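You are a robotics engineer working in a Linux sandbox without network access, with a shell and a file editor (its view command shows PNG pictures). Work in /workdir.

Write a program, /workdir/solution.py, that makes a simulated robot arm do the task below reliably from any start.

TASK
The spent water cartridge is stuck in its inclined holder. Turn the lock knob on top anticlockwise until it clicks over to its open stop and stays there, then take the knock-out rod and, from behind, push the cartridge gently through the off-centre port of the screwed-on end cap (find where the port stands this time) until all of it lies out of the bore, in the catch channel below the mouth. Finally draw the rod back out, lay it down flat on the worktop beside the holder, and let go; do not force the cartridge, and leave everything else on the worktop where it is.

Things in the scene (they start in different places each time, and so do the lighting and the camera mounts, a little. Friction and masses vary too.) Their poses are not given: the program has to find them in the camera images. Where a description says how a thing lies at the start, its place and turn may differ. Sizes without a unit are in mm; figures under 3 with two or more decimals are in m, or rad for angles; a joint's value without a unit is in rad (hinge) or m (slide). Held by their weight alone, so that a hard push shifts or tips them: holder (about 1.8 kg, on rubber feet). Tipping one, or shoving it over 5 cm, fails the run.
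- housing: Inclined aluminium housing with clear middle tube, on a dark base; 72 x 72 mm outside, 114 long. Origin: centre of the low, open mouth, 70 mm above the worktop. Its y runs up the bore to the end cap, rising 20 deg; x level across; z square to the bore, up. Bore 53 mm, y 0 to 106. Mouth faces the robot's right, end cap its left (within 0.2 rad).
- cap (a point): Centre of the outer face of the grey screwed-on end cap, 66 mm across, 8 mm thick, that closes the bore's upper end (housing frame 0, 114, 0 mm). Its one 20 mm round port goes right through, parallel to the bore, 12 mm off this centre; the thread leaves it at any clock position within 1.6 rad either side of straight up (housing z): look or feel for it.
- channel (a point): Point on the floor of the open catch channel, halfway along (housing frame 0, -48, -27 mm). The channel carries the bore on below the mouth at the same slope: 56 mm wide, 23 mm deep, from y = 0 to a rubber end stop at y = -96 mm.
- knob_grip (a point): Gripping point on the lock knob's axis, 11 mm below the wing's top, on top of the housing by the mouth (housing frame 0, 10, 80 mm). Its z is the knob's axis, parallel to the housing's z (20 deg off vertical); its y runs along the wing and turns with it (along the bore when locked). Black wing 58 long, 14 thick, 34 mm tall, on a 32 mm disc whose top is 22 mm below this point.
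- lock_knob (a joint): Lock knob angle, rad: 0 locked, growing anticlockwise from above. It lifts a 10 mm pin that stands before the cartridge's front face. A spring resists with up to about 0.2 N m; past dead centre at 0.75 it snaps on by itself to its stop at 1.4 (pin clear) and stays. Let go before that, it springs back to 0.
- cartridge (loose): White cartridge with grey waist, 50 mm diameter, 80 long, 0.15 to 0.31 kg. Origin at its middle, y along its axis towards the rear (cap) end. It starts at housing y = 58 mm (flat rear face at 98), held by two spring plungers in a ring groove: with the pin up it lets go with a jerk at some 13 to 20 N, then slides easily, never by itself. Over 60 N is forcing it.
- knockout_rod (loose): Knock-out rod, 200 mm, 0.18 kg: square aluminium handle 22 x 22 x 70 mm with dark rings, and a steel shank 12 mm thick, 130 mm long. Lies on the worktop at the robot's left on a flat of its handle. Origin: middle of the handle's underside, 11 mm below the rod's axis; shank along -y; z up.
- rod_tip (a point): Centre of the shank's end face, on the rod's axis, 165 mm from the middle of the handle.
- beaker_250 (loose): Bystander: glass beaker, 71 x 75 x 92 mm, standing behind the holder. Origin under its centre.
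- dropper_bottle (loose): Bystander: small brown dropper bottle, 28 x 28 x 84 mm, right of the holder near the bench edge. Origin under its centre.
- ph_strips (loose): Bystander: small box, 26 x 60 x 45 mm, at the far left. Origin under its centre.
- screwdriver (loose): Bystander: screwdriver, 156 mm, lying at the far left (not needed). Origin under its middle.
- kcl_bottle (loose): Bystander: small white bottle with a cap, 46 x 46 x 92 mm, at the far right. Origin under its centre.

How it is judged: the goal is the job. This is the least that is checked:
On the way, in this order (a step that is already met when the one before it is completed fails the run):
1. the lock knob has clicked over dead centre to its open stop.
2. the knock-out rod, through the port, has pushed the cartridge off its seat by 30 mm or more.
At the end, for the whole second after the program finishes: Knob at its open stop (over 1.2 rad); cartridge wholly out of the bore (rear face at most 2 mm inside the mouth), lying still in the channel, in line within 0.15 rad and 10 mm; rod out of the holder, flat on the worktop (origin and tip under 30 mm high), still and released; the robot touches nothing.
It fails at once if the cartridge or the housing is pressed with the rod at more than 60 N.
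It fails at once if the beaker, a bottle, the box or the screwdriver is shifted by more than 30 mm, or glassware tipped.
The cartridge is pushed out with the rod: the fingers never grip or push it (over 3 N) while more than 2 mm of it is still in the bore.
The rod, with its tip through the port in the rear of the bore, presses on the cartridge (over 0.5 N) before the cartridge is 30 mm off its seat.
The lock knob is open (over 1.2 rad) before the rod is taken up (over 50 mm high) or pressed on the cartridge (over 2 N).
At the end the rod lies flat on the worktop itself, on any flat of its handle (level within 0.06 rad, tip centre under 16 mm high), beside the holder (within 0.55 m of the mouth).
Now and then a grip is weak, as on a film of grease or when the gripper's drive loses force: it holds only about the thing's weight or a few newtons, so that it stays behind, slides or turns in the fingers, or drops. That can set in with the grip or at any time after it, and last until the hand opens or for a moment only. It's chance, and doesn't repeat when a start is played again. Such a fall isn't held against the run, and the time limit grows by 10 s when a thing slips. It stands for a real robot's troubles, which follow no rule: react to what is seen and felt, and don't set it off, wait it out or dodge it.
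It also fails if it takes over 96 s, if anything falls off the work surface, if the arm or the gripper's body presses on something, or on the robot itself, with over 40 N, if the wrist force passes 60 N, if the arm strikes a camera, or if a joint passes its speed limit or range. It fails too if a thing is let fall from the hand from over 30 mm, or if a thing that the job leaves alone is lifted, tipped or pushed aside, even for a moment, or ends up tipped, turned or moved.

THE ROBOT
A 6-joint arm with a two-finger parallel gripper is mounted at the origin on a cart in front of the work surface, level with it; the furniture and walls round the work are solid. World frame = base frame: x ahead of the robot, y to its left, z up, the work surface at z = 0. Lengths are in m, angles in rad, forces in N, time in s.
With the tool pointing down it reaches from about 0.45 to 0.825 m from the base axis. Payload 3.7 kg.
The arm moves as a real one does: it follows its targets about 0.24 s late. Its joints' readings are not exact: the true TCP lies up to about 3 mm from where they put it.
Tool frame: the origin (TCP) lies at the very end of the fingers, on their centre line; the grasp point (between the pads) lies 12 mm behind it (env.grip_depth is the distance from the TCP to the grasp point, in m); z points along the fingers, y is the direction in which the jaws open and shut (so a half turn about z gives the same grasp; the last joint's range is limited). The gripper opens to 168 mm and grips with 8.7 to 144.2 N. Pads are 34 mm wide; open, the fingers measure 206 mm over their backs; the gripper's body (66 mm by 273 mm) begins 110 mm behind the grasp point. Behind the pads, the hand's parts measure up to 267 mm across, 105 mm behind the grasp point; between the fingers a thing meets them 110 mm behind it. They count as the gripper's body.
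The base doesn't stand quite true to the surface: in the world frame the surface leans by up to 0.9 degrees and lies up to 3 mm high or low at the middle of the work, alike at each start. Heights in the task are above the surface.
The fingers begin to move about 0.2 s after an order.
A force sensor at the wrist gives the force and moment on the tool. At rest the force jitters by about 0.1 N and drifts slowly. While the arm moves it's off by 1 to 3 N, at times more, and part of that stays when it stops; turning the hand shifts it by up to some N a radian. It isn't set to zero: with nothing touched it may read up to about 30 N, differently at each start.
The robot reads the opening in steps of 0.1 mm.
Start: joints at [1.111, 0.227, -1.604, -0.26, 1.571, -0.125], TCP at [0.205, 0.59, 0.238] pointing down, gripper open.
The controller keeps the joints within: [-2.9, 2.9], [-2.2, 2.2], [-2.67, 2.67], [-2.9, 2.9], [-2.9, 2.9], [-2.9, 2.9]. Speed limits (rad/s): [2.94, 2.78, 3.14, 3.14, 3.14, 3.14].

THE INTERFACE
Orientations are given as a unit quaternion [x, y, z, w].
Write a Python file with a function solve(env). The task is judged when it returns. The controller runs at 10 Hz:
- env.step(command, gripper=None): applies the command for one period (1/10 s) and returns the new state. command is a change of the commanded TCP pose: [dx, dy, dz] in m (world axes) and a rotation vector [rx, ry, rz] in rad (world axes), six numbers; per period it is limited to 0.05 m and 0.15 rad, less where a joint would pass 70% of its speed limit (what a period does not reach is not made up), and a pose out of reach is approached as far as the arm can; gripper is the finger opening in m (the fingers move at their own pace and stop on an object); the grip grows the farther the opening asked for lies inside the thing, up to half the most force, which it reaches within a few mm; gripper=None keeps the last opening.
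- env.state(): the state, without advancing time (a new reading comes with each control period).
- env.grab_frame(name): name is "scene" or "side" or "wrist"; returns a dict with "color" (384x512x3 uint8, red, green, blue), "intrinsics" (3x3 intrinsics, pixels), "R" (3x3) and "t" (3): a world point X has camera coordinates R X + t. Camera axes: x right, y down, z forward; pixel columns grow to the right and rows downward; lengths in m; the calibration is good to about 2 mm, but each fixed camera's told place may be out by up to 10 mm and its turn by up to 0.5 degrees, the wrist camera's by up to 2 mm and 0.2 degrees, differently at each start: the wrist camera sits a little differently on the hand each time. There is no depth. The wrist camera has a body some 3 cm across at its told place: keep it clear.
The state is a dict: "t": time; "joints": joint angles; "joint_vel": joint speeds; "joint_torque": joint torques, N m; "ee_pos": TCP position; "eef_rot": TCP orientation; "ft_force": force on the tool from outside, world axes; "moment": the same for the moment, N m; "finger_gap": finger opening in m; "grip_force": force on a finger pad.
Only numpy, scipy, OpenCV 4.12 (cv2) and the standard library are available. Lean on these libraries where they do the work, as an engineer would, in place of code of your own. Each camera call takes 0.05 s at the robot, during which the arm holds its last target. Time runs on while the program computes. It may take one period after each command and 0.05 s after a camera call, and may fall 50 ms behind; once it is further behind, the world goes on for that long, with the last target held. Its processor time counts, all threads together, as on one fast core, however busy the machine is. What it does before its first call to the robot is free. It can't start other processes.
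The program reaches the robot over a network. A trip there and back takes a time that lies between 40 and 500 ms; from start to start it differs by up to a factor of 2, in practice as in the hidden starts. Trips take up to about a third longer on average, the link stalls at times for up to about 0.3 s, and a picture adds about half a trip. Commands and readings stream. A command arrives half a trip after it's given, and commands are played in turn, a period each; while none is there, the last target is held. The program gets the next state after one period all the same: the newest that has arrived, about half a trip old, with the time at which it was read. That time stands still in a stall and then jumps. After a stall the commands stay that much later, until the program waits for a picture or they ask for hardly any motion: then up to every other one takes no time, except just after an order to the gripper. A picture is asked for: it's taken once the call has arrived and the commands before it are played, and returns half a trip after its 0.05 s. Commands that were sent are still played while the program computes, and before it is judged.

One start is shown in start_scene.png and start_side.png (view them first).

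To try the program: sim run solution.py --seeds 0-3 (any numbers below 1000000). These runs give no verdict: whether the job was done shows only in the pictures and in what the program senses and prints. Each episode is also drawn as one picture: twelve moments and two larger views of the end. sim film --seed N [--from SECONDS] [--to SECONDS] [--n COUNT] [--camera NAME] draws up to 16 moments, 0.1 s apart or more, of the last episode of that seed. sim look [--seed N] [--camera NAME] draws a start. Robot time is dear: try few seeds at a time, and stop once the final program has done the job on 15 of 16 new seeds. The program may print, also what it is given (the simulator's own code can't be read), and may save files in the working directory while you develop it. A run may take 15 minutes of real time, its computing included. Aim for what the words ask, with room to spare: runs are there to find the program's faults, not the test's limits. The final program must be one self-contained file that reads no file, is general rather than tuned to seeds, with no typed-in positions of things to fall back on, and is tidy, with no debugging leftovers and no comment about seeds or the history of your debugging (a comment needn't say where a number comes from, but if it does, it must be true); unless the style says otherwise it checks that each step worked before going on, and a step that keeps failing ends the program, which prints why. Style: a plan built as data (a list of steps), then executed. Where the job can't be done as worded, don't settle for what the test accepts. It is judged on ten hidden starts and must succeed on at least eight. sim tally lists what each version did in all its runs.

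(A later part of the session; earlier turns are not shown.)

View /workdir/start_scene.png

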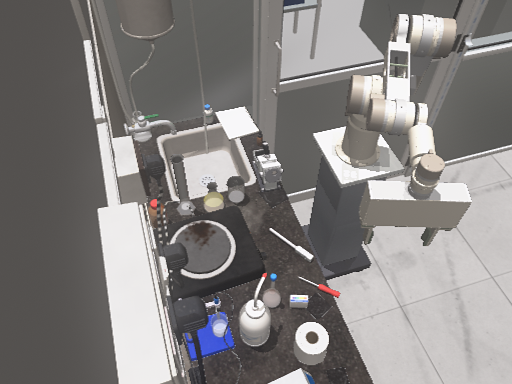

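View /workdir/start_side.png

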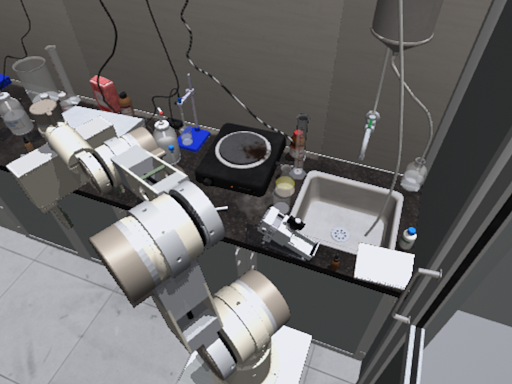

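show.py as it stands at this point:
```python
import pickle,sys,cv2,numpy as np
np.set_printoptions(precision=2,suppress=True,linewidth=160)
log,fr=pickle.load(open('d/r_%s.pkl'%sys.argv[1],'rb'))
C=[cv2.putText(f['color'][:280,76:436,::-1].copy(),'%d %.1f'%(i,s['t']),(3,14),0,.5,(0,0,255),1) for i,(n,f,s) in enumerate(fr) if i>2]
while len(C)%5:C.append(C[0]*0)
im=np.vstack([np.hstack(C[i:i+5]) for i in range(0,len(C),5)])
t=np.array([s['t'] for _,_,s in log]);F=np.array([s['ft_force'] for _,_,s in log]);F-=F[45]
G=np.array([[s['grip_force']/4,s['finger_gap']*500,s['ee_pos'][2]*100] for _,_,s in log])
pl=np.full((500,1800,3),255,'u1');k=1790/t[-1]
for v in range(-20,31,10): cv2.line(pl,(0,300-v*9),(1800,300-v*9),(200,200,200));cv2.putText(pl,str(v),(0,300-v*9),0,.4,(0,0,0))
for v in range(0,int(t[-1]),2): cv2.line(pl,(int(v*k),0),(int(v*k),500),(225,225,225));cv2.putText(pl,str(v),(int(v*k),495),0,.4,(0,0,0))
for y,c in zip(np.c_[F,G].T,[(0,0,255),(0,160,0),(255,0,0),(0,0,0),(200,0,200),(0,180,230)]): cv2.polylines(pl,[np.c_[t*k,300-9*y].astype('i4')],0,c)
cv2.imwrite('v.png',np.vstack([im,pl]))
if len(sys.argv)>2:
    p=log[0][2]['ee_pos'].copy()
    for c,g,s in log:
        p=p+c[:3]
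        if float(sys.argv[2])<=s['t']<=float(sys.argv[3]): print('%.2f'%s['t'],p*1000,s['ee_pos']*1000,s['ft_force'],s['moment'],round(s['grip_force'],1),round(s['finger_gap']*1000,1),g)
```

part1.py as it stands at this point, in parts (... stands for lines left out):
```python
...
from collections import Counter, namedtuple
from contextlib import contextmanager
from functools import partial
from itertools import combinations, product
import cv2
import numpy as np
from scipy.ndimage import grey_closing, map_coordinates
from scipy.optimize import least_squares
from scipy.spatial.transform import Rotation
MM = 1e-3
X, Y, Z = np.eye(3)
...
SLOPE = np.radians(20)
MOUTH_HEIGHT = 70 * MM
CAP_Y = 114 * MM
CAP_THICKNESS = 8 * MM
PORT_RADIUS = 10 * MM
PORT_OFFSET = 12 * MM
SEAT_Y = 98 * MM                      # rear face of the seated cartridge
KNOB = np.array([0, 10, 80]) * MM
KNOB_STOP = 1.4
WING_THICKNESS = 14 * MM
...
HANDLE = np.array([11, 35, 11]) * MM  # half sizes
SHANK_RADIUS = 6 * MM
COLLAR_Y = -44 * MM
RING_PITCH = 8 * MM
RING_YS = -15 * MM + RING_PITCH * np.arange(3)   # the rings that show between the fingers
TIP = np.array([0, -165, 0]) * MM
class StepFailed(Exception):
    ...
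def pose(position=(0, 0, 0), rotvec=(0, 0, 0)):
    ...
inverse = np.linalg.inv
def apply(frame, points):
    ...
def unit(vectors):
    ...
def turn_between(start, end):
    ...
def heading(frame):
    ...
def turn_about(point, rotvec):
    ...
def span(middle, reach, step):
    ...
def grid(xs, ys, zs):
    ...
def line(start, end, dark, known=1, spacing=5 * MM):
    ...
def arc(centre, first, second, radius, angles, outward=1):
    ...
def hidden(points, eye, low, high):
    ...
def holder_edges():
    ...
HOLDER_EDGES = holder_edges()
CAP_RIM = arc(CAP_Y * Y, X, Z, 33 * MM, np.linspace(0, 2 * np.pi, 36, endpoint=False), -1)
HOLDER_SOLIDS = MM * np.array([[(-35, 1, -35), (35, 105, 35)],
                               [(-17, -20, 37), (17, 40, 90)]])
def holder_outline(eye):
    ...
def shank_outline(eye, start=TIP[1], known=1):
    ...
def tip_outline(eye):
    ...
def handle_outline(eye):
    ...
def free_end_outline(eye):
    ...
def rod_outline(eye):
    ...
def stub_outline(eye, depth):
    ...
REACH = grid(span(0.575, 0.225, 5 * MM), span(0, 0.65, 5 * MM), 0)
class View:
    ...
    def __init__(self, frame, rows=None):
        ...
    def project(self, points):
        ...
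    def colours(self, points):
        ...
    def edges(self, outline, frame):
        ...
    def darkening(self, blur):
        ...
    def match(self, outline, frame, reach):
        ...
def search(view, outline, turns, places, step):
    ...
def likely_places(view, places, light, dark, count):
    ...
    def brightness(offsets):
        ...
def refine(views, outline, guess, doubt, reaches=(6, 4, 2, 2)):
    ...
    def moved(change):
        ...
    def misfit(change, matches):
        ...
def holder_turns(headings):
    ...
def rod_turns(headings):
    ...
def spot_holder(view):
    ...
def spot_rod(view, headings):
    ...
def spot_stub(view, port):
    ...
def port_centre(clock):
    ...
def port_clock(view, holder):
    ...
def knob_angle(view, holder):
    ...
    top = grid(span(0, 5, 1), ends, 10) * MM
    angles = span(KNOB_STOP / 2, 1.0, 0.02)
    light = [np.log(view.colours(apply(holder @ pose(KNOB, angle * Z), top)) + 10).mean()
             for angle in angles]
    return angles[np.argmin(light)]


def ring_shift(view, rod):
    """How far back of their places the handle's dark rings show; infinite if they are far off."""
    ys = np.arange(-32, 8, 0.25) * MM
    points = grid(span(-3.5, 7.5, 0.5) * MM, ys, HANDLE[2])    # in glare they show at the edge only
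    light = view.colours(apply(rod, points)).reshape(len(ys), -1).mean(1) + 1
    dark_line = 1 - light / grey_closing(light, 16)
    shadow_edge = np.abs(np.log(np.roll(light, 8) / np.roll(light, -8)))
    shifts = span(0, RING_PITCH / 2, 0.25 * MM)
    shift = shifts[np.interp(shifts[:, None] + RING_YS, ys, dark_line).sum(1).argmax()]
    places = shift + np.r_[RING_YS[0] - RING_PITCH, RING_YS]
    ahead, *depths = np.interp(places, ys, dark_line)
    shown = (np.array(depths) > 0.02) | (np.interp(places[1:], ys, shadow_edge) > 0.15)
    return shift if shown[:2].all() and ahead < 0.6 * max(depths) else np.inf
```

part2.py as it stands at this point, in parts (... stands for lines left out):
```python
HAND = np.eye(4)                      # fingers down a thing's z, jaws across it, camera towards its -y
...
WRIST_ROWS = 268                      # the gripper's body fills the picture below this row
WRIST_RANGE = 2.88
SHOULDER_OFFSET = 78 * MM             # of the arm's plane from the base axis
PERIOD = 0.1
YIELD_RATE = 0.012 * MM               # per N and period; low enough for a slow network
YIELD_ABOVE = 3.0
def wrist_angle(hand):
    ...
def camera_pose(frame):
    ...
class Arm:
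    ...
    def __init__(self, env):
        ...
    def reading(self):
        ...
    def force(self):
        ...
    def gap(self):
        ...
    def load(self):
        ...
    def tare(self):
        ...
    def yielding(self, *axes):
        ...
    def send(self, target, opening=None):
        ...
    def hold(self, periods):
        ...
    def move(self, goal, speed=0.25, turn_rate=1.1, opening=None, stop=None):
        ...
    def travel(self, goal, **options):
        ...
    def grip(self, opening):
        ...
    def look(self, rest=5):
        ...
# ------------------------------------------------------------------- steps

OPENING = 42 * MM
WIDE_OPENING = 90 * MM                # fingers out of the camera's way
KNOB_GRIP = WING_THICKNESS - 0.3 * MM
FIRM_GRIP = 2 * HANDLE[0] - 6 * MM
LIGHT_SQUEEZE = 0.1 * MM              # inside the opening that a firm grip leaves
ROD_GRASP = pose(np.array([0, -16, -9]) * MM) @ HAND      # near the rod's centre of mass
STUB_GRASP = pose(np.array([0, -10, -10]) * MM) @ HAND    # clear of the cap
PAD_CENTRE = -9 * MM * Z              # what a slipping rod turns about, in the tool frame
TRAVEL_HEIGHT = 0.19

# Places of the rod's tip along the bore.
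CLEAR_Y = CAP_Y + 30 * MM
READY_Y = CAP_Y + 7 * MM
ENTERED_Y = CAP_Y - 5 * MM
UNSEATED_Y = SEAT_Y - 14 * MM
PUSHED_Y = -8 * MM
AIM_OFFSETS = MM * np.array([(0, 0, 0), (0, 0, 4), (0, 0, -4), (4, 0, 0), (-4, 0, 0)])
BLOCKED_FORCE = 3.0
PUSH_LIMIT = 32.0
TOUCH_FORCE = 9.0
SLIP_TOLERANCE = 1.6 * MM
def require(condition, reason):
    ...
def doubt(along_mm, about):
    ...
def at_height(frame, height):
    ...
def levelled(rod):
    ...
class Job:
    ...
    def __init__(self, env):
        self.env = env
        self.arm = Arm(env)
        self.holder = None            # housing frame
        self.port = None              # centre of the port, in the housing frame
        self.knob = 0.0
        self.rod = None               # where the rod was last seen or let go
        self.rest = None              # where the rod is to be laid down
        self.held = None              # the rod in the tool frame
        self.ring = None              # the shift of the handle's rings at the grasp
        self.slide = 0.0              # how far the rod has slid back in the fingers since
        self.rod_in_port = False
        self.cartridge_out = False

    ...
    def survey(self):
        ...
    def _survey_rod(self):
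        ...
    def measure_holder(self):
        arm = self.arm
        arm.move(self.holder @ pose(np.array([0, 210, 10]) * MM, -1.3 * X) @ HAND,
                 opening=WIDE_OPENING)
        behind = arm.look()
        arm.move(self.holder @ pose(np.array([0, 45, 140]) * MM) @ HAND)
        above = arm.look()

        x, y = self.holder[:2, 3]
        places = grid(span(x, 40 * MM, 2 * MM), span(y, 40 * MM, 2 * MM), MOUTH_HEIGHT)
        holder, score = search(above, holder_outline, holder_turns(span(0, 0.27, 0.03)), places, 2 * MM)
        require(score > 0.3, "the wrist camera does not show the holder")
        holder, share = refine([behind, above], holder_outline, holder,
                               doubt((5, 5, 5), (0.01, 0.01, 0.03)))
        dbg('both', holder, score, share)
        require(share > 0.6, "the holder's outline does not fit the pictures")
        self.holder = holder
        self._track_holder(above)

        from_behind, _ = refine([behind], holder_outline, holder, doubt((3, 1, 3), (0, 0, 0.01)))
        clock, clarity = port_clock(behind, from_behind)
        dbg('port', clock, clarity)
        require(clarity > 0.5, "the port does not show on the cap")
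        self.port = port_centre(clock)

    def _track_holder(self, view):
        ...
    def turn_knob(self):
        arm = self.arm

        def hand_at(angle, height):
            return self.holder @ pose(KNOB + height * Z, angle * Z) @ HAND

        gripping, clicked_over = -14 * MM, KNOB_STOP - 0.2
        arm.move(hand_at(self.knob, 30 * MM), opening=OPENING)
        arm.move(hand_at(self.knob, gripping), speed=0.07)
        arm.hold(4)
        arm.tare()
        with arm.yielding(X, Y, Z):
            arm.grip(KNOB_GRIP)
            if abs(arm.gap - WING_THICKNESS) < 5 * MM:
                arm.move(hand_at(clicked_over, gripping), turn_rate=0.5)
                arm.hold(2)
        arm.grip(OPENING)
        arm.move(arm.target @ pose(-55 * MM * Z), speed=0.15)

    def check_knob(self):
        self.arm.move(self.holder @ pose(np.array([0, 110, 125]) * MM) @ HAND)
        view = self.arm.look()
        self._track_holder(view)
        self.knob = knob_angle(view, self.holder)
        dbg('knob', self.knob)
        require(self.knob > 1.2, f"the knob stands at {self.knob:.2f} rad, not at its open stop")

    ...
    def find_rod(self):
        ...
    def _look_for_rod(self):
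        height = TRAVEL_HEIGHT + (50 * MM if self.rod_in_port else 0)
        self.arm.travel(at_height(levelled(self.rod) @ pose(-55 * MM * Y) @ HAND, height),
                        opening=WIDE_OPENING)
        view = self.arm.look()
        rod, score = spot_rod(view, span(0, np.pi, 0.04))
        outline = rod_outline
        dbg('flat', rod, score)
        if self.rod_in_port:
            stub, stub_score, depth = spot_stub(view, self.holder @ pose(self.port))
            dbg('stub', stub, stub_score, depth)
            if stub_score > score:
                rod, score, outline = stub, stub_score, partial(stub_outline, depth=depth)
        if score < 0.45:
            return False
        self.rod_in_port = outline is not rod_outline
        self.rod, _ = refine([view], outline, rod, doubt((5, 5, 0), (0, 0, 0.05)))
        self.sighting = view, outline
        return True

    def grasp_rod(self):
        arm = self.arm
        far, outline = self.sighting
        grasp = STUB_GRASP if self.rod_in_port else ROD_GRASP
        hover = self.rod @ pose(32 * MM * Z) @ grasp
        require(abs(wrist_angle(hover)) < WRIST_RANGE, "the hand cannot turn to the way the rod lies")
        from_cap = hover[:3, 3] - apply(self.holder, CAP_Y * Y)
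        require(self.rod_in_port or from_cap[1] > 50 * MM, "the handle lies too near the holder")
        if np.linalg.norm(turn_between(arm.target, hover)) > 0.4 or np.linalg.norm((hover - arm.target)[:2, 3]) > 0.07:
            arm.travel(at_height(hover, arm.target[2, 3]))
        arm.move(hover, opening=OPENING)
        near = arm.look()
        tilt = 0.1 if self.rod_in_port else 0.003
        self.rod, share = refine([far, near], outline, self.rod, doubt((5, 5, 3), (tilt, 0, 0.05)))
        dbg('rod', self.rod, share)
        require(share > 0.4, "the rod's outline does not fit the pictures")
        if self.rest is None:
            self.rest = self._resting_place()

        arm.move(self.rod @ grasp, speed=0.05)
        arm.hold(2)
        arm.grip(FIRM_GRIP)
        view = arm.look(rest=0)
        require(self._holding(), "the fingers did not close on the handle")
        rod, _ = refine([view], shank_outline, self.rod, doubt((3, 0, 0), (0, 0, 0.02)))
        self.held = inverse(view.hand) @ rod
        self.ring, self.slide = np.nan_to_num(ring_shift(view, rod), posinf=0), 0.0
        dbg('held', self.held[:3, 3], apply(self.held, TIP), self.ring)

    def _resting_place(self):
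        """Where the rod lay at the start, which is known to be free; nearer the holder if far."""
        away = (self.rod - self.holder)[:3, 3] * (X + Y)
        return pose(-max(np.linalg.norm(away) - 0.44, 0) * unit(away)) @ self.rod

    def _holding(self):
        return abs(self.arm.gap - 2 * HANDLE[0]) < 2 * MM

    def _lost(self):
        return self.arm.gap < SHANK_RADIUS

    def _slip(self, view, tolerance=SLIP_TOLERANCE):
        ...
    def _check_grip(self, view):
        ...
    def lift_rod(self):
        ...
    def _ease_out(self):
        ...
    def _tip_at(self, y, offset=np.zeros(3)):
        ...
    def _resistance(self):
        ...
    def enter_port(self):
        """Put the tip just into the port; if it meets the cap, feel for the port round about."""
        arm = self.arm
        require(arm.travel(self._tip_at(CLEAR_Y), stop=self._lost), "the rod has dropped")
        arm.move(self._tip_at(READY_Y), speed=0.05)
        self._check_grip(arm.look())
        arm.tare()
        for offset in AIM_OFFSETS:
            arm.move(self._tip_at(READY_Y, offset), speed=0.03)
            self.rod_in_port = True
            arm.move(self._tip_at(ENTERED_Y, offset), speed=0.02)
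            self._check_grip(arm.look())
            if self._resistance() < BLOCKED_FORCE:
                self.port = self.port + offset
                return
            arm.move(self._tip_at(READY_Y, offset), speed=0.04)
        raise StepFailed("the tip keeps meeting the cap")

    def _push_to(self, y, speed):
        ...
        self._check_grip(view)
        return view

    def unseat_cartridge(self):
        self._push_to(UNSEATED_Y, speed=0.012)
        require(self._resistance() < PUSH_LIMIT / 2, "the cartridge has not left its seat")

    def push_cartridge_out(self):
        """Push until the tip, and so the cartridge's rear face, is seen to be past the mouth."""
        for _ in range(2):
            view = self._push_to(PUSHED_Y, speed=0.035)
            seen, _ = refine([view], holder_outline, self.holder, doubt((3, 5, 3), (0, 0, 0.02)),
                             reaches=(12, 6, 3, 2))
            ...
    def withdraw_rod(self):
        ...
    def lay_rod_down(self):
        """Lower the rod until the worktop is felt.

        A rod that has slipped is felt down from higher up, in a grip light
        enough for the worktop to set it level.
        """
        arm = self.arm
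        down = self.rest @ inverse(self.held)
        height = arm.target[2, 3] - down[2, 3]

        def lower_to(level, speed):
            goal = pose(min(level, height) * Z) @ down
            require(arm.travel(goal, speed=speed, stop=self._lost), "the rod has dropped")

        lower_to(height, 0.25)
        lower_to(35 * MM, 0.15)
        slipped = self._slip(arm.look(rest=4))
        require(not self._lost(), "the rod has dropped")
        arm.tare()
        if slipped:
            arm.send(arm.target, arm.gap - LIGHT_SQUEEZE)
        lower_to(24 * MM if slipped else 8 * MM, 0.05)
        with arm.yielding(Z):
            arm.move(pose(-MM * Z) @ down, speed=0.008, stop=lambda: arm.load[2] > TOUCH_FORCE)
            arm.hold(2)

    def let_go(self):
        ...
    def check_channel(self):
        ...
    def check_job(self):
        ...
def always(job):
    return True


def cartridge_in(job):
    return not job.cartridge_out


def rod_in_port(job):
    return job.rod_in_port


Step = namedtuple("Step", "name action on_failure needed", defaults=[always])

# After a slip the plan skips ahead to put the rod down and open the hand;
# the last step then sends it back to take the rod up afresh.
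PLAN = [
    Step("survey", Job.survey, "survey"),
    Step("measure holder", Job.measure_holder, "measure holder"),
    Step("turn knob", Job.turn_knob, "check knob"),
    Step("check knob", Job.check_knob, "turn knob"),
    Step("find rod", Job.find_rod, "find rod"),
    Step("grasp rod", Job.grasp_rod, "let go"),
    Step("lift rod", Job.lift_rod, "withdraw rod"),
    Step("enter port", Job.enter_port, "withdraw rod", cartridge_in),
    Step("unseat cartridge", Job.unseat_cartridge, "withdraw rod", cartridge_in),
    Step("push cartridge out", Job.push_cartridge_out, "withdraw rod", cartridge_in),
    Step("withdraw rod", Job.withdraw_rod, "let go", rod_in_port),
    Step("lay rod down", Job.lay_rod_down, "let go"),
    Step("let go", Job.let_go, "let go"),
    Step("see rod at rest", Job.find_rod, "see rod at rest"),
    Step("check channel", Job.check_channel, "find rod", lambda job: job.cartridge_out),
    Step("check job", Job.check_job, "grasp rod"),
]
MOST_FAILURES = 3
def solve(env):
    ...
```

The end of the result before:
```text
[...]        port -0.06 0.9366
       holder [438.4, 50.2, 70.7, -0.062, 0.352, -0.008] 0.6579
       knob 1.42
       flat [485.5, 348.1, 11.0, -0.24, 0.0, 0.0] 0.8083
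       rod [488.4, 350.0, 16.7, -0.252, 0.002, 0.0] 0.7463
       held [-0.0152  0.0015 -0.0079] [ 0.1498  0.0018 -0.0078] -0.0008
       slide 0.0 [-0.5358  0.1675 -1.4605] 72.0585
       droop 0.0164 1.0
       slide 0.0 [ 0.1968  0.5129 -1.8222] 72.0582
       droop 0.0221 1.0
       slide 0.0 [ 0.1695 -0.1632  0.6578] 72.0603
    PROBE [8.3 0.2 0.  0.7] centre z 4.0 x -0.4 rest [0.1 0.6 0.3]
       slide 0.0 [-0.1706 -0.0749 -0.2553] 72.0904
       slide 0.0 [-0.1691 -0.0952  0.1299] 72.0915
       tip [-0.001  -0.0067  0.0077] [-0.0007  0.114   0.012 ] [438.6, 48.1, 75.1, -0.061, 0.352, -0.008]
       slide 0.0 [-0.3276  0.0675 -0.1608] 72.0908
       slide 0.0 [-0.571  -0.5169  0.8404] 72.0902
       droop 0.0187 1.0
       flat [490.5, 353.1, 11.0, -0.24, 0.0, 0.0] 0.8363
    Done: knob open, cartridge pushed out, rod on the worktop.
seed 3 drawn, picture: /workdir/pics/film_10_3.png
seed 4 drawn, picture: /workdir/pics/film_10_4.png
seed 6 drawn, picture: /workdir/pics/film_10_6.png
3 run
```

```bash
cd /workdir; python3 show.py 43148; cat > t4.py <<'E'
exec(open('part1.py').read()+open('part2.py').read())
import pickle
np.set_printoptions(precision=3,suppress=True,linewidth=200)
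H={'18592':([435.1,33.7,70,-.122,.352,-.005],[536.6,318.1,14.7,-.391],None),'04722':([441.0, 30.6, 70.7, -0.181, 0.36, -0.006],[458.4, 346.1, 14.1, 0.376],.8),'57706':([434.9, -0.5, 70.2, 0.027, 0.349, -0.009],[420.9, 455.1, 16.7, 0.013],3.6),'43148':([434.1, -13.5, 69.6, 0.057, 0.356, -0.012],[513.2, 365.4, 14.2, -0.069],.7),'28560':([430.5, 17.0, 70.4, 0.052, 0.349, -0.012],[523.7, 315.7, 13.0, -0.502],-3),'64550':([439.7, 49.7, 70.6, -0.06, 0.352, -0.008],[488.4, 350.0, 16.7, -0.252],4)}
C=[]
for k,(h,r,e) in H.items():
    log,fr=pickle.load(open('d/r_%s.pkl'%k,'rb'));V=[View(f,268) for n,f,s in fr]
    T=pose(np.array(h[:3])*MM,Rotation.from_euler('ZXY',h[3:]).as_rotvec());o=[]
    for ids in ([3],[4],[5],[4,5],[3,4,5]):
        F,_=refine([V[i] for i in ids],holder_outline,T,doubt((3,3,5),(0.01,0,.02)));o.append(apply(inverse(T)@F,CAP_Y*Y)[2]*1000)
    for ids in ([4],[5],[4,5]):
        F,_=refine([V[i] for i in ids],holder_outline,T,doubt((3,3,5),(0,0,.02)));o.append(apply(inverse(T)@F,CAP_Y*Y)[2]*1000)
    R=pose(np.array(r[:3])*MM,r[3]*Z);q=[refine([V[i] for i in ids],rod_outline,R,doubt((5,5,9),(0,0,.02)))[0][2,3]*1000 for ids in ([6],[7],[6,7])]
    print(k,e,np.round(o,1),np.round(q,1))
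    if k in('57706','43148','64550'): C.append(cv2.resize(fr[-1][1]['color'][:270,210:350,::-1],None,fx=4,fy=4,interpolation=cv2.INTER_CUBIC))
cv2.imwrite('v2.png',np.hstack(C))
E
python3 t4.py
```

View /workdir/v.png

View /workdir/v2.png

```text
18592 None [0.7 2.7 4.7 2.9 0.2 1.5 4.7 2.5] [15.5  8.4 14.5]
04722 0.8 [1.1 1.1 3.1 1.6 0.4 1.1 3.2 1.6] [15.9  7.6 14.1]
57706 3.6 [ 1.9  3.5  4.3  2.9 -0.1  1.7  4.6  2.9] [18.2 13.5 16.7]
43148 0.7 [ 0.   0.6  2.   1.4 -0.2 -0.1  3.4  1.6] [16.5  6.2 14.2]
28560 -3 [ 1.   1.9  2.4  2.  -0.1  0.9  3.1  2.4] [14.4  3.4 13. ]
64550 4 [ 1.4  3.4  5.5  3.1 -0.2  2.   6.1  3.2] [18.2 10.  16.6]
```

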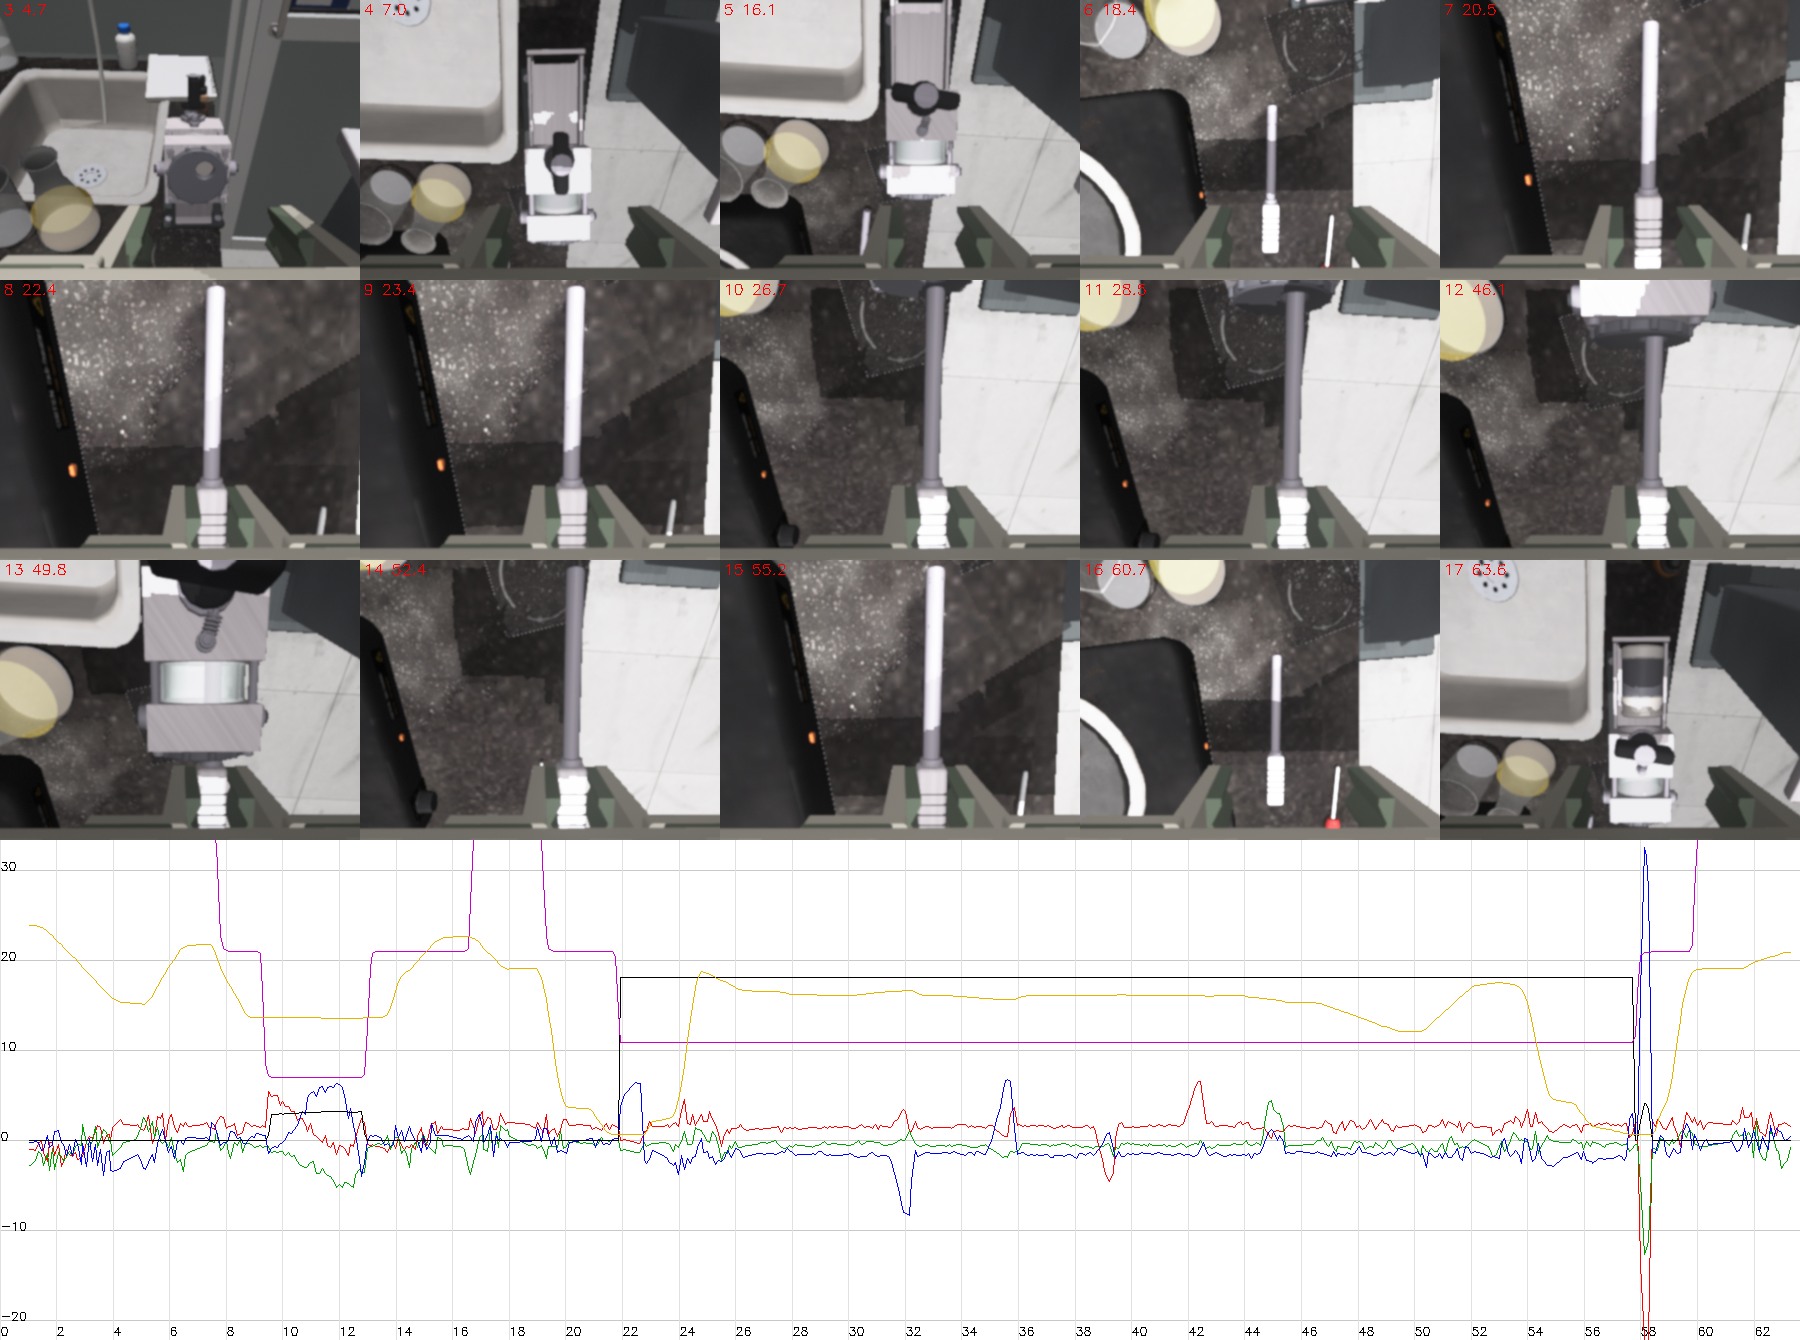

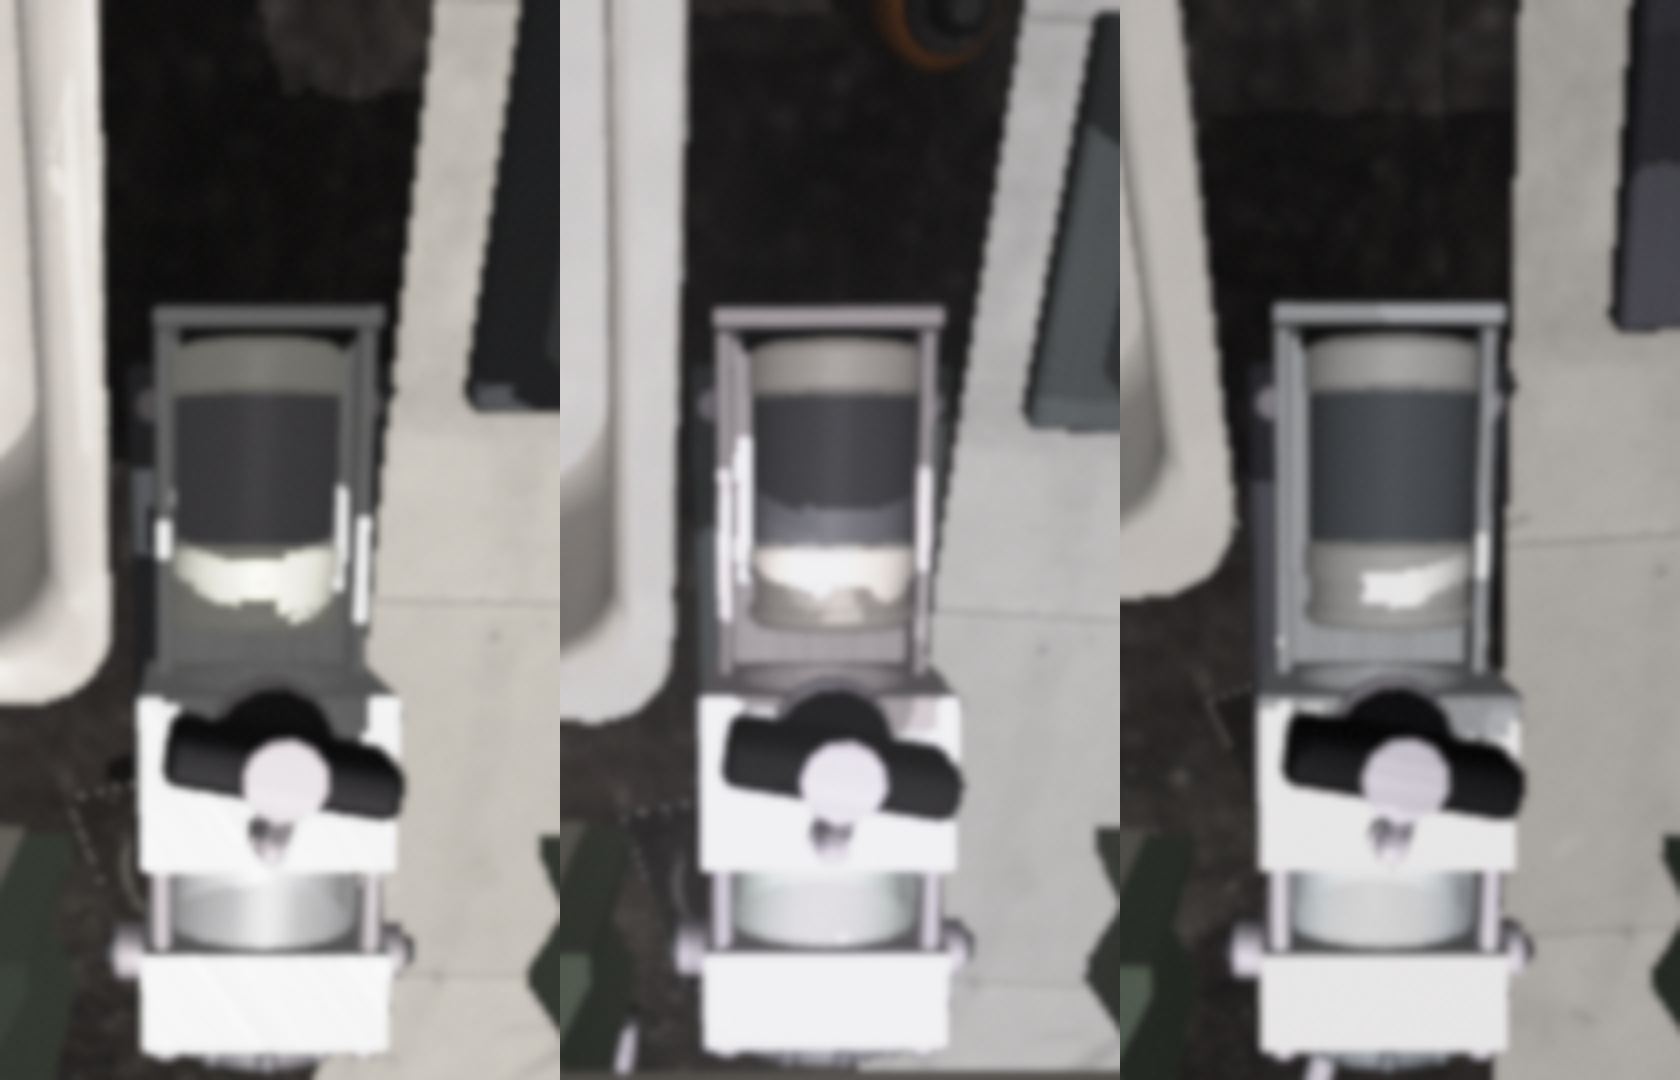

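```bash
cd /workdir; python3 show.py 43148 57 58.6; echo; python3 show.py 43148 21.5 23; echo;  python3 show.py 43148 44.3 46; python3 - <<'E'
import pickle,numpy as np
np.set_printoptions(precision=1,suppress=True)
for k in ('57706','64550'):
    log,fr=pickle.load(open('d/r_%s.pkl'%k,'rb'))
    i=[j for j,(c,g,s) in enumerate(log) if g==.042][-1]
    print(k)
    for c,g,s in log[i-1:i+13]: print(round(s['t'],1),s['ee_pos']*1000,s['ft_force'],round(s['grip_force']),s['finger_gap'])
E
f=$(sim film --seed 4 --from 44.6 --to 49.4 --n 9 --camera side | grep -o '/workdir.*png'); cp $f v.png
```

View /workdir/v.png

```text
57.00 [513.33 350.     6.25] [513.54 350.44  10.5 ] [-11.5    1.24  -6.21] [-0.03  0.32  0.11] 72.1 21.7 None
57.09 [513.33 350.     5.5 ] [513.51 350.44   9.78] [-11.6    1.38  -6.16] [-0.03  0.33  0.1 ] 72.1 21.7 None
57.19 [513.33 350.     5.13] [513.51 350.41   9.02] [-11.41   1.23  -5.9 ] [-0.03  0.32  0.1 ] 72.1 21.7 None
57.30 [513.33 350.     5.13] [513.5  350.43   8.23] [-11.62   1.1   -5.99] [-0.03  0.32  0.11] 72.1 21.7 None
57.40 [513.33 350.     5.13] [513.52 350.45   7.51] [-11.33   1.16  -6.43] [-0.04  0.32  0.11] 72.1 21.7 None
57.50 [513.33 350.     5.13] [513.49 350.41   6.72] [-11.28   1.3   -6.05] [-0.03  0.32  0.11] 72.1 21.7 0.042
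57.60 [513.33 350.     5.13] [513.53 350.4    6.19] [-12.85   0.43  -1.91] [-0.14  0.62  0.12] 72.1 21.7 None
57.70 [513.33 350.     5.13] [513.74 350.51   6.17] [-12.53   0.72  -1.2 ] [-0.14  0.59  0.11] 72.1 21.7 None
57.80 [513.33 350.     5.13] [513.77 350.48   6.12] [-11.24   1.12  -4.25] [-0.06  0.34  0.11] 0.0 22.9 None
57.88 [513.33 350.     5.13] [513.7  350.47   5.93] [-11.25   1.11  -4.11] [-0.03  0.32  0.11] 0.0 32.6 None
58.00 [513.33 350.     5.13] [513.39 350.81   5.84] [-26.96  -3.18  12.09] [-1.14  4.17  0.07] 8.3 41.1 None
58.11 [513.32 349.99  10.13] [513.12 350.87   5.76] [-38.05 -11.1   28.3 ] [-3.24  6.76 -0.15] 16.4 41.7 None
58.19 [513.32 349.97  20.13] [513.08 350.86   5.75] [-37.4  -10.37  27.31] [-3.06  6.61 -0.14] 15.9 41.7 None
58.27 [513.31 349.95  30.13] [513.07 350.85   5.75] [-36.01  -9.56  23.75] [-2.84  6.33 -0.11] 14.1 41.7 None
58.39 [513.3  349.94  35.13] [512.59 350.48   6.4 ] [-11.06   0.86  -5.47] [-0.03  0.3   0.1 ] 0.0 41.9 None
58.50 [513.3  349.94  40.66] [511.53 349.9   10.63] [-11.7    0.58  -5.72] [-0.05  0.35  0.1 ] 0.0 42.0 None
58.59 [513.3  349.94  51.72] [512.27 350.29  18.91] [-10.89   0.47  -4.62] [-0.04  0.34  0.1 ] 0.0 42.0 None

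21.55 [512.09 349.45   5.12] [511.96 349.75   6.76] [-11.98   1.49  -4.63] [-0.03  0.33  0.11] 0.0 42.0 None
21.66 [512.09 349.45   5.12] [512.26 349.9    6.34] [-11.47   1.74  -4.16] [-0.02  0.33  0.11] 0.0 42.0 None
21.75 [512.09 349.45   5.12] [512.48 349.99   6.38] [-11.69   1.63  -4.01] [-0.02  0.32  0.11] 0.0 40.8 None
21.85 [512.09 349.45   5.12] [512.5  349.99   6.24] [-11.77   1.62  -4.04] [-0.02  0.33  0.1 ] 0.0 28.8 None
21.93 [512.09 349.45   5.12] [512.5  350.03   6.13] [-13.25   0.48  -0.47] [-0.24  0.7   0.11] 72.1 21.7 None
22.06 [512.09 349.45   5.12] [512.57 350.05   6.15] [-13.09   0.57   0.87] [-0.28  0.73  0.12] 72.1 21.7 None
22.46 [512.09 349.45   8.12] [512.59 350.06   6.13] [-13.45   0.33   2.18] [-0.34  0.81  0.11] 72.1 21.7 None
22.56 [512.09 349.45  14.12] [512.59 350.05   6.13] [-13.51   0.29   2.13] [-0.33  0.81  0.12] 72.1 21.7 None
22.64 [512.09 349.45  20.12] [512.59 350.07   6.15] [-13.46   0.34   2.14] [-0.33  0.81  0.11] 72.1 21.7 None
22.77 [512.09 349.45  23.12] [511.58 349.56   6.45] [-12.19   1.43  -6.38] [-0.04  0.34  0.11] 72.1 21.7 None
22.86 [512.09 349.45  23.12] [511.12 349.32   9.48] [-12.28   0.92  -6.76] [-0.04  0.32  0.11] 72.1 21.7 None
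22.96 [512.09 349.45  23.12] [511.4  349.45  15.04] [-11.15   1.17  -6.34] [-0.04  0.34  0.12] 72.1 21.7 None

44.34 [411.91 214.29 155.8 ] [411.92 219.13 158.04] [-12.05   1.17  -5.72] [-1.19  0.26  0.21] 72.1 21.7 None
44.40 [411.98 213.21 155.4 ] [411.96 218.51 157.84] [-11.92   1.41  -5.83] [-1.2   0.25  0.22] 72.1 21.7 None
44.54 [412.06 212.14 155.  ] [412.01 217.02 157.24] [-11.89   1.02  -5.57] [-1.2   0.25  0.21] 72.1 21.7 None
44.64 [412.13 211.06 154.6 ] [412.06 216.14 156.91] [-11.78   2.24  -4.92] [-0.86  0.3   0.21] 72.1 21.7 None
44.71 [412.21 209.99 154.2 ] [412.15 215.68 156.8 ] [-11.86   3.46  -4.42] [-0.58  0.33  0.21] 72.1 21.7 None
44.85 [412.28 208.91 153.8 ] [412.28 214.49 156.43] [-12.52   5.86  -3.32] [0.04 0.38 0.23] 72.1 21.7 None
44.94 [412.36 207.83 153.4 ] [412.33 213.57 156.09] [-12.99   6.02  -3.04] [0.1  0.47 0.22] 72.1 21.7 None
45.02 [412.43 206.76 153.  ] [412.34 212.56 155.65] [-12.27   5.09  -3.19] [-0.21  0.37  0.22] 72.1 21.7 None
45.15 [412.5  205.68 152.6 ] [412.37 210.81 154.88] [-12.12   4.59  -4.27] [-0.27  0.32  0.23] 72.1 21.7 None
45.23 [412.58 204.61 152.2 ] [412.43 209.86 154.49] [-12.25   4.6   -3.66] [-0.28  0.33  0.24] 72.1 21.7 None
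45.35 [412.62 204.07 152.  ] [412.48 208.34 153.89] [-12.27   3.21  -4.33] [-0.55  0.38  0.2 ] 72.1 21.7 None
45.45 [412.62 204.07 152.  ] [412.49 206.55 153.11] [-11.87   0.87  -5.63] [-1.23  0.25  0.21] 72.1 21.7 None
45.54 [412.62 204.07 152.  ] [412.64 205.55 152.82] [-11.6    1.07  -5.51] [-1.2   0.25  0.21] 72.1 21.7 None
45.65 [412.62 204.07 152.  ] [412.77 204.63 152.54] [-11.71   1.01  -5.68] [-1.23  0.24  0.21] 72.1 21.7 None
45.74 [412.62 204.07 152.  ] [412.82 204.4  152.51] [-11.55   1.05  -5.62] [-1.2   0.25  0.21] 72.1 21.7 None
45.81 [412.62 204.07 152.  ] [412.82 204.38 152.49] [-11.66   1.1   -5.47] [-1.2   0.24  0.21] 72.1 21.7 None
57706
57.1 [422.9 424.2   9.7] [ 5.1 -1.5 -1.3] 72 0.021735
57.2 [422.8 424.2   8.8] [ 4.9 -1.4 -1.1] 72 0.021735
57.3 [422.9 424.2   8.5] [ 4.8 -1.4  1.8] 72 0.021735
57.4 [423.  424.3   8.5] [ 4.5 -1.7  1.8] 72 0.021735
57.5 [423.  424.3   8.5] [ 4.4 -1.9  2.5] 72 0.021735
57.6 [423.  424.3   8.4] [ 5.  -1.   0.4] 0 0.028035
57.6 [423.  424.3   8.3] [ 5.2 -1.2  0.3] 0 0.0378
57.8 [422.9 424.2   8.2] [ 5.2 -1.2  0.6] 0 0.041685
57.9 [422.9 424.2   8.2] [ 5.2 -1.2  0.5] 0 0.042
58.0 [422.9 424.3   8.2] [ 5.3 -1.2  0.5] 0 0.042
58.0 [422.9 424.2   8.2] [ 5.2 -1.2  0.6] 0 0.042
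58.2 [422.4 423.8   8.4] [ 4.8 -1.  -0.4] 0 0.042
58.3 [421.6 423.2  12. ] [ 5.2 -1.5 -0.9] 0 0.042
58.4 [421.8 423.4  20.1] [ 4.3 -2.  -0.4] 0 0.042
64550
52.3 [486.3 335.3   9.4] [-7.9 12.4  0. ] 72 0.021735
52.5 [486.3 335.3   8.9] [-8.4 12.   1.4] 72 0.021735
52.5 [486.5 335.4   8.9] [-8.5 11.9  2.9] 72 0.021735
52.6 [486.6 335.5   8.8] [-9.1 11.7  5.5] 72 0.021735
52.8 [486.6 335.5   8.8] [-7.1 12.7  2.7] 0 0.022365
52.8 [486.5 335.4   8.6] [-8.2 12.5  2.1] 0 0.028035
53.0 [486.4 335.4   8.3] [-8.1 12.5  2. ] 0 0.04095
53.0 [486.4 335.3   8.3] [-8.1 12.5  2. ] 0 0.041895
53.1 [486.4 335.4   8.3] [-8.1 12.6  1.9] 0 0.042
53.2 [486.4 335.4   8.3] [-8.1 12.5  1.9] 0 0.042
53.4 [486.3 335.3   8.3] [-7.9 12.4  2.2] 0 0.042
53.5 [485.4 334.8   8.9] [-8.3 12.5  0.8] 0 0.042
53.5 [484.7 334.5  13.7] [-8.7 12.4  1.3] 0 0.042
53.6 [485.1 334.7  20.2] [-9.9 13.1  2.4] 0 0.042
```

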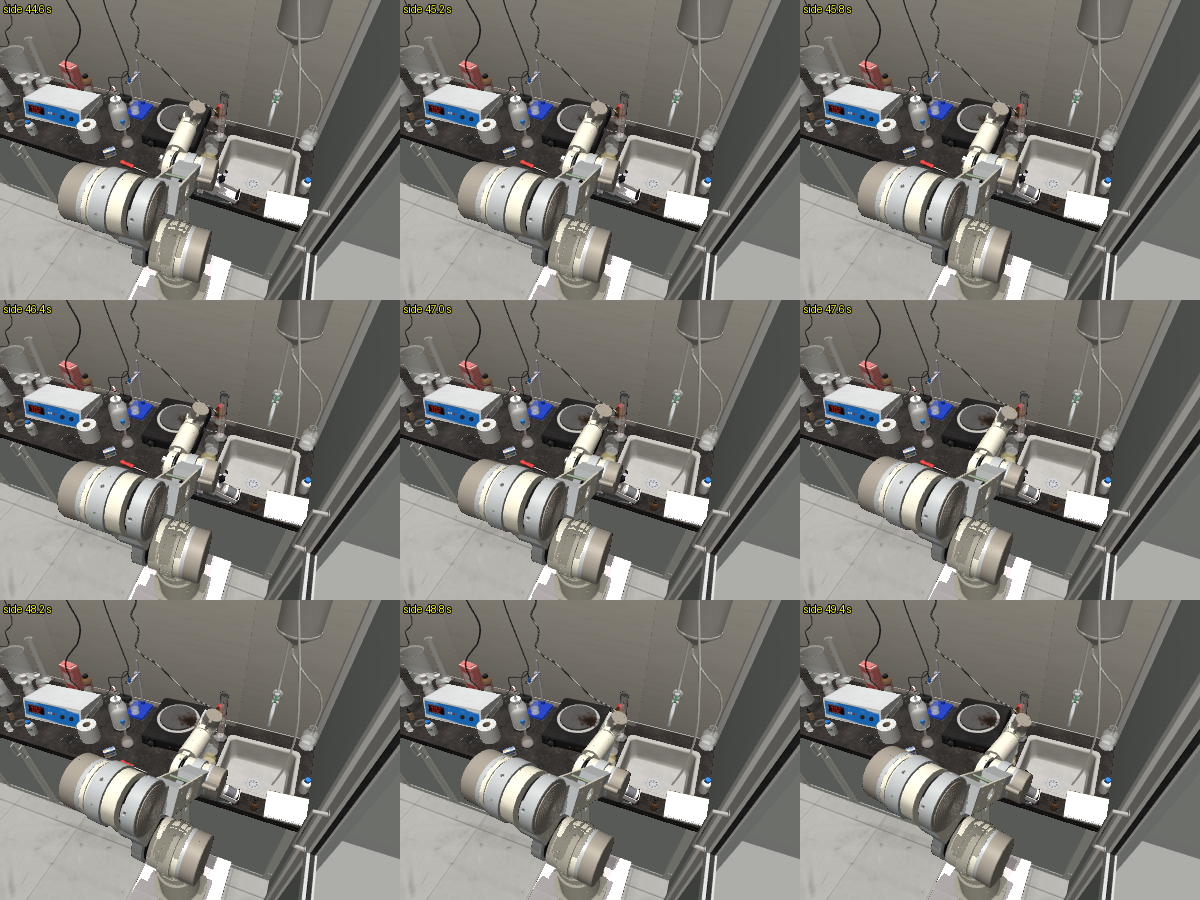

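```bash
cd /workdir; python3 - <<'E'
s=open('part1.py').read()
def rep(a,b):
    global s
    assert a in s,a
    s=s.replace(a,b)
rep("def ring_shift",'''def waist_contrast(view, holder):
    """How clearly the cartridge's grey waist shows where it is when all of it is out of the bore."""
    ys = np.arange(-96, 0, 0.5) * MM
    points = grid(span(0, 8 * MM, MM), ys, CARTRIDGE_TOP)
    light = np.log(view.colours(apply(holder, points)).reshape(len(ys), -1).mean(1) + 1)

    def rise(y):
        return np.interp(y + 3 * MM, ys, light) - np.interp(y - 3 * MM, ys, light)

    rear_faces = np.arange(-19, 0, 0.5) * MM
    front, back = (rear_faces + y for y in WAIST_YS)
    return np.max(np.minimum(rise(back), 0.25) + np.minimum(-rise(front), 0.25))


def ring_shift''')
rep("KNOB = np","CARTRIDGE_TOP = 23 * MM               # z, when it lies in the channel\nWAIST_YS = (-64 * MM, -22 * MM)       # ends of its grey waist, from its rear face\nKNOB = np")
open('part1.py','w').write(s)
s=open('part2.py').read()
rep("[0, -16, -9]","[0, -16, -6.5]")
rep('''        self.holder = holder
        self._track_holder(above)
''','''        # The hand works on the holder and on the rod square from above, so
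        # measuring both that way cancels most of the camera's mounting error.
        self.holder, _ = refine([above], holder_outline, holder, doubt((3, 3, 5), (0.01, 0, 0.02)))
        dbg('above', self.holder)
''')
rep('''        arm.move(self.rod @ grasp, speed=0.05)
        arm.hold(2)
        arm.grip(FIRM_GRIP)
''','''        arm.tare()
        if not (arm.move(self.rod @ pose(4 * MM * Z) @ grasp, speed=0.04, stop=self._touched_down)
                and arm.move(self.rod @ grasp, speed=0.008, stop=self._touched_down)):
            arm.move(at_height(arm.target, arm.reading()[2, 3] + MM))
        with arm.yielding(X, Y, Z):
            arm.hold(1)
            arm.grip(FIRM_GRIP)
''')
rep("    def _holding(self)","    def _touched_down(self):\n        return self.arm.load[2] > TOUCH_FORCE\n\n    def _holding(self)")
rep("pose(-MM * Z) @ down, speed=0.008, stop=lambda: arm.load[2] > TOUCH_FORCE","pose(-0.7 * MM * Z) @ down, speed=0.008, stop=self._touched_down")
rep('''        self.arm.look()

''','''        contrast = waist_contrast(self.arm.look(), self.holder)
        dbg('waist', contrast)
        self.cartridge_out = contrast > 0.28
        require(self.cartridge_out, "the cartridge does not show wholly out in the channel")

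''')
rep("lambda job: job.cartridge_out","cartridge_out")
rep("def rod_in_port(job)","def cartridge_out(job):\n    return job.cartridge_out\n\n\ndef rod_in_port(job)")
rep("PAD_CENTRE = -9 * MM * Z              # what a slipping rod turns about, in the tool frame\n","")
open('part2.py','w').write(s)
E
cat > inject.py <<'E'

def inject(stepname, after, gap, periods):
    i=[s.name for s in PLAN].index(stepname);act=PLAN[i].action;done=[]
    def f(job):
        if not done:
            done.append(1);env=job.arm.env;real=env.step;n=[0]
            def step(c,gripper=None):
                n[0]+=1
                if n[0]==after: gripper=gap;print('INJECT',env.state()['t'])
                if n[0]==after+periods: gripper=FIRM_GRIP
                return real(c,gripper)
            env.step=step
        act(job)
    PLAN[i]=PLAN[i]._replace(action=f)
E
t(){ (cat part1.py part2.py inject.py; echo "$2"; cat wrap.py) > dev$1.py; sim run dev$1.py --seeds $1 | grep -v 'droop\|side\|scene\|both\|knob\|port '; }
t 7 "inject('enter port',4,.03,3)"; t 8 "inject('push cartridge out',2,.03,3)"
```

```text
seed 7: ran (64.83 s, 1.32 s of it while the program computed)
  peaks (forces smoothed over 0.04 s; joint_speed as a share of its limit): {'wrist_N': 26.73, 'joint_speed': 0.45}
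  printed:
    LOG 34191
       == survey 0.1333
       == measure holder 0.7083
       above [438.5, 41.0, 72.4, -0.091, 0.365, -0.009]
       holder [438.0, 41.9, 72.8, -0.099, 0.365, -0.006] 0.6842
       == find rod 15.6167
       flat [527.6, 369.9, 11.0, -0.04, 0.0, 0.0] 0.8283
       == grasp rod 17.9417
       rod [528.2, 371.6, 16.4, -0.034, 0.002, -0.0] 0.7612
       held [-0.0156  0.0006 -0.0059] [ 0.1494  0.0007 -0.0057] -0.001
       == lift rod 21.9417
       slide 0.0 [ 0.2795 -0.0259 -1.8007] 72.0519
    INJECT 24.2083
    'enter port' failed: the handle has slipped out of the fingers; going on with 'withdraw rod'.
       == lay rod down 25.9083
       == let go 30.4917
       == see rod at rest 32.5
       flat [485.3, 319.9, 11.0, -0.4, 0.0, 0.0] 0.8061
       == check job 33.9083
    'check job' failed: the cartridge is still in the bore; going on with 'grasp rod'.
       == grasp rod 33.9083
       rod [487.0, 321.2, 12.3, -0.401, -0.001, -0.0] 0.7761
       held [-0.0154  0.0009 -0.0058] [ 0.1496  0.0008 -0.0057] 0.0008
       == lift rod 37.9167
       slide 0.0 [ 0.2003 -0.1517 -1.8439] 72.0699
       slide 0.0 [-0.0582 -0.6104 -2.4285] 72.0684
       slide 0.0 [-0.0587  0.0579 -0.1789] 72.07
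       == unseat cartridge 43.6417
       slide 0.0 [ 0.1178 -0.1175 -0.1154] 72.0949
       == push cartridge out 46.55
       slide 0.0 [ 1.5226  3.9475 -6.0898] 72.0905
       tip [-0.0025 -0.0067  0.0124] [-0.0019  0.114   0.0118] [438.5, 41.6, 72.5, -0.097, 0.365, -0.007]
       == withdraw rod 50.0417
       slide -0.0002 [ 0.0149 -0.2577  0.1048] 72.0937
       == lay rod down 52.5583
       slide 0.0 [0.3    0.0554 0.3921] 72.0938
       == let go 57.2833
       == see rod at rest 59.4
       flat [527.6, 369.9, 11.0, -0.04, 0.0, 0.0] 0.8244
       == check channel 61.1917
       waist 0.5
       == check job 63.4833
seed 7 drawn, picture: /workdir/pics/film_11_7.png
1 run
seed 8: ran (60.86 s, 1.25 s of it while the program computed)
  peaks (forces smoothed over 0.04 s; joint_speed as a share of its limit): {'wrist_N': 16.87, 'joint_speed': 0.44}
  printed:
    LOG 02259
       == survey 0.175
       == measure holder 0.7167
       above [434.5, 30.1, 72.5, -0.194, 0.364, -0.008]
       holder [434.8, 30.3, 72.7, -0.196, 0.364, -0.007] 0.7632
       == find rod 15.7667
       flat [457.2, 319.5, 11.0, 0.12, 0.0, 0.0] 0.7997
       == grasp rod 17.8333
       rod [456.8, 322.5, 15.1, 0.101, 0.002, 0.0] 0.7612
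       held [-0.0155  0.0005 -0.0058] [ 0.1495  0.0012 -0.0057] -0.0002
       == lift rod 21.8
       slide 0.0 [-0.2011 -0.2203 -1.4891] 72.0364
       slide 0.0 [ 0.5433 -0.8671 -0.4624] 72.0367
       slide 0.0 [ 0.1396  0.211  -0.0477] 72.0354
       == unseat cartridge 27.5
       slide 0.0 [0.0397 0.0268 0.1272] 72.0833
       == push cartridge out 30.425
    INJECT 30.525
    'push cartridge out' failed: the handle has slipped out of the fingers; going on with 'withdraw rod'.
       == withdraw rod 31.625
       == lay rod down 33.875
       == let go 40.5083
       == see rod at rest 42.4917
       flat [465.5, 268.1, 11.0, -0.24, 0.0, 0.0] 0.807
       == check job 44.0333
    'check job' failed: the cartridge is still in the bore; going on with 'grasp rod'.
       == grasp rod 44.0333
       rod [465.7, 268.3, 12.8, -0.24, 0.001, -0.0] 0.4179
       held [-0.0154  0.0022 -0.0056] [ 0.1496 -0.0009 -0.0056] 0.0
       == lift rod 48.2417
       slide inf [  0.4651  -2.0876 -16.5934] 72.104
    'lift rod' failed: the rod has slid in the fingers; going on with 'withdraw rod'.
       == lay rod down 49.1917
       slide inf [ -1.9125  -1.9851 -16.4971] 72.104
       == let go 51.4083
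       == see rod at rest 53.3
       flat [492.9, 333.7, 11.0, -0.2, 0.0, 0.0] 0.6462
       == check job 54.75
    'check job' failed: the cartridge is still in the bore; going on with 'grasp rod'.
       == grasp rod 54.75
       rod [494.9, 328.3, 18.1, -0.197, -0.001, 0.0] 0.2985
    'grasp rod' failed: the rod's outline does not fit the pictures; going on with 'let go'.
       == let go 56.6083
       == see rod at rest 58.0083
       flat [497.9, 328.7, 11.0, -0.2, 0.0, 0.0] 0.6155
       == check job 59.5083
    Giving up: 'check job' keeps failing: the cartridge is still in the bore.
seed 8 drawn, picture: /workdir/pics/film_12_8.png
1 run
```

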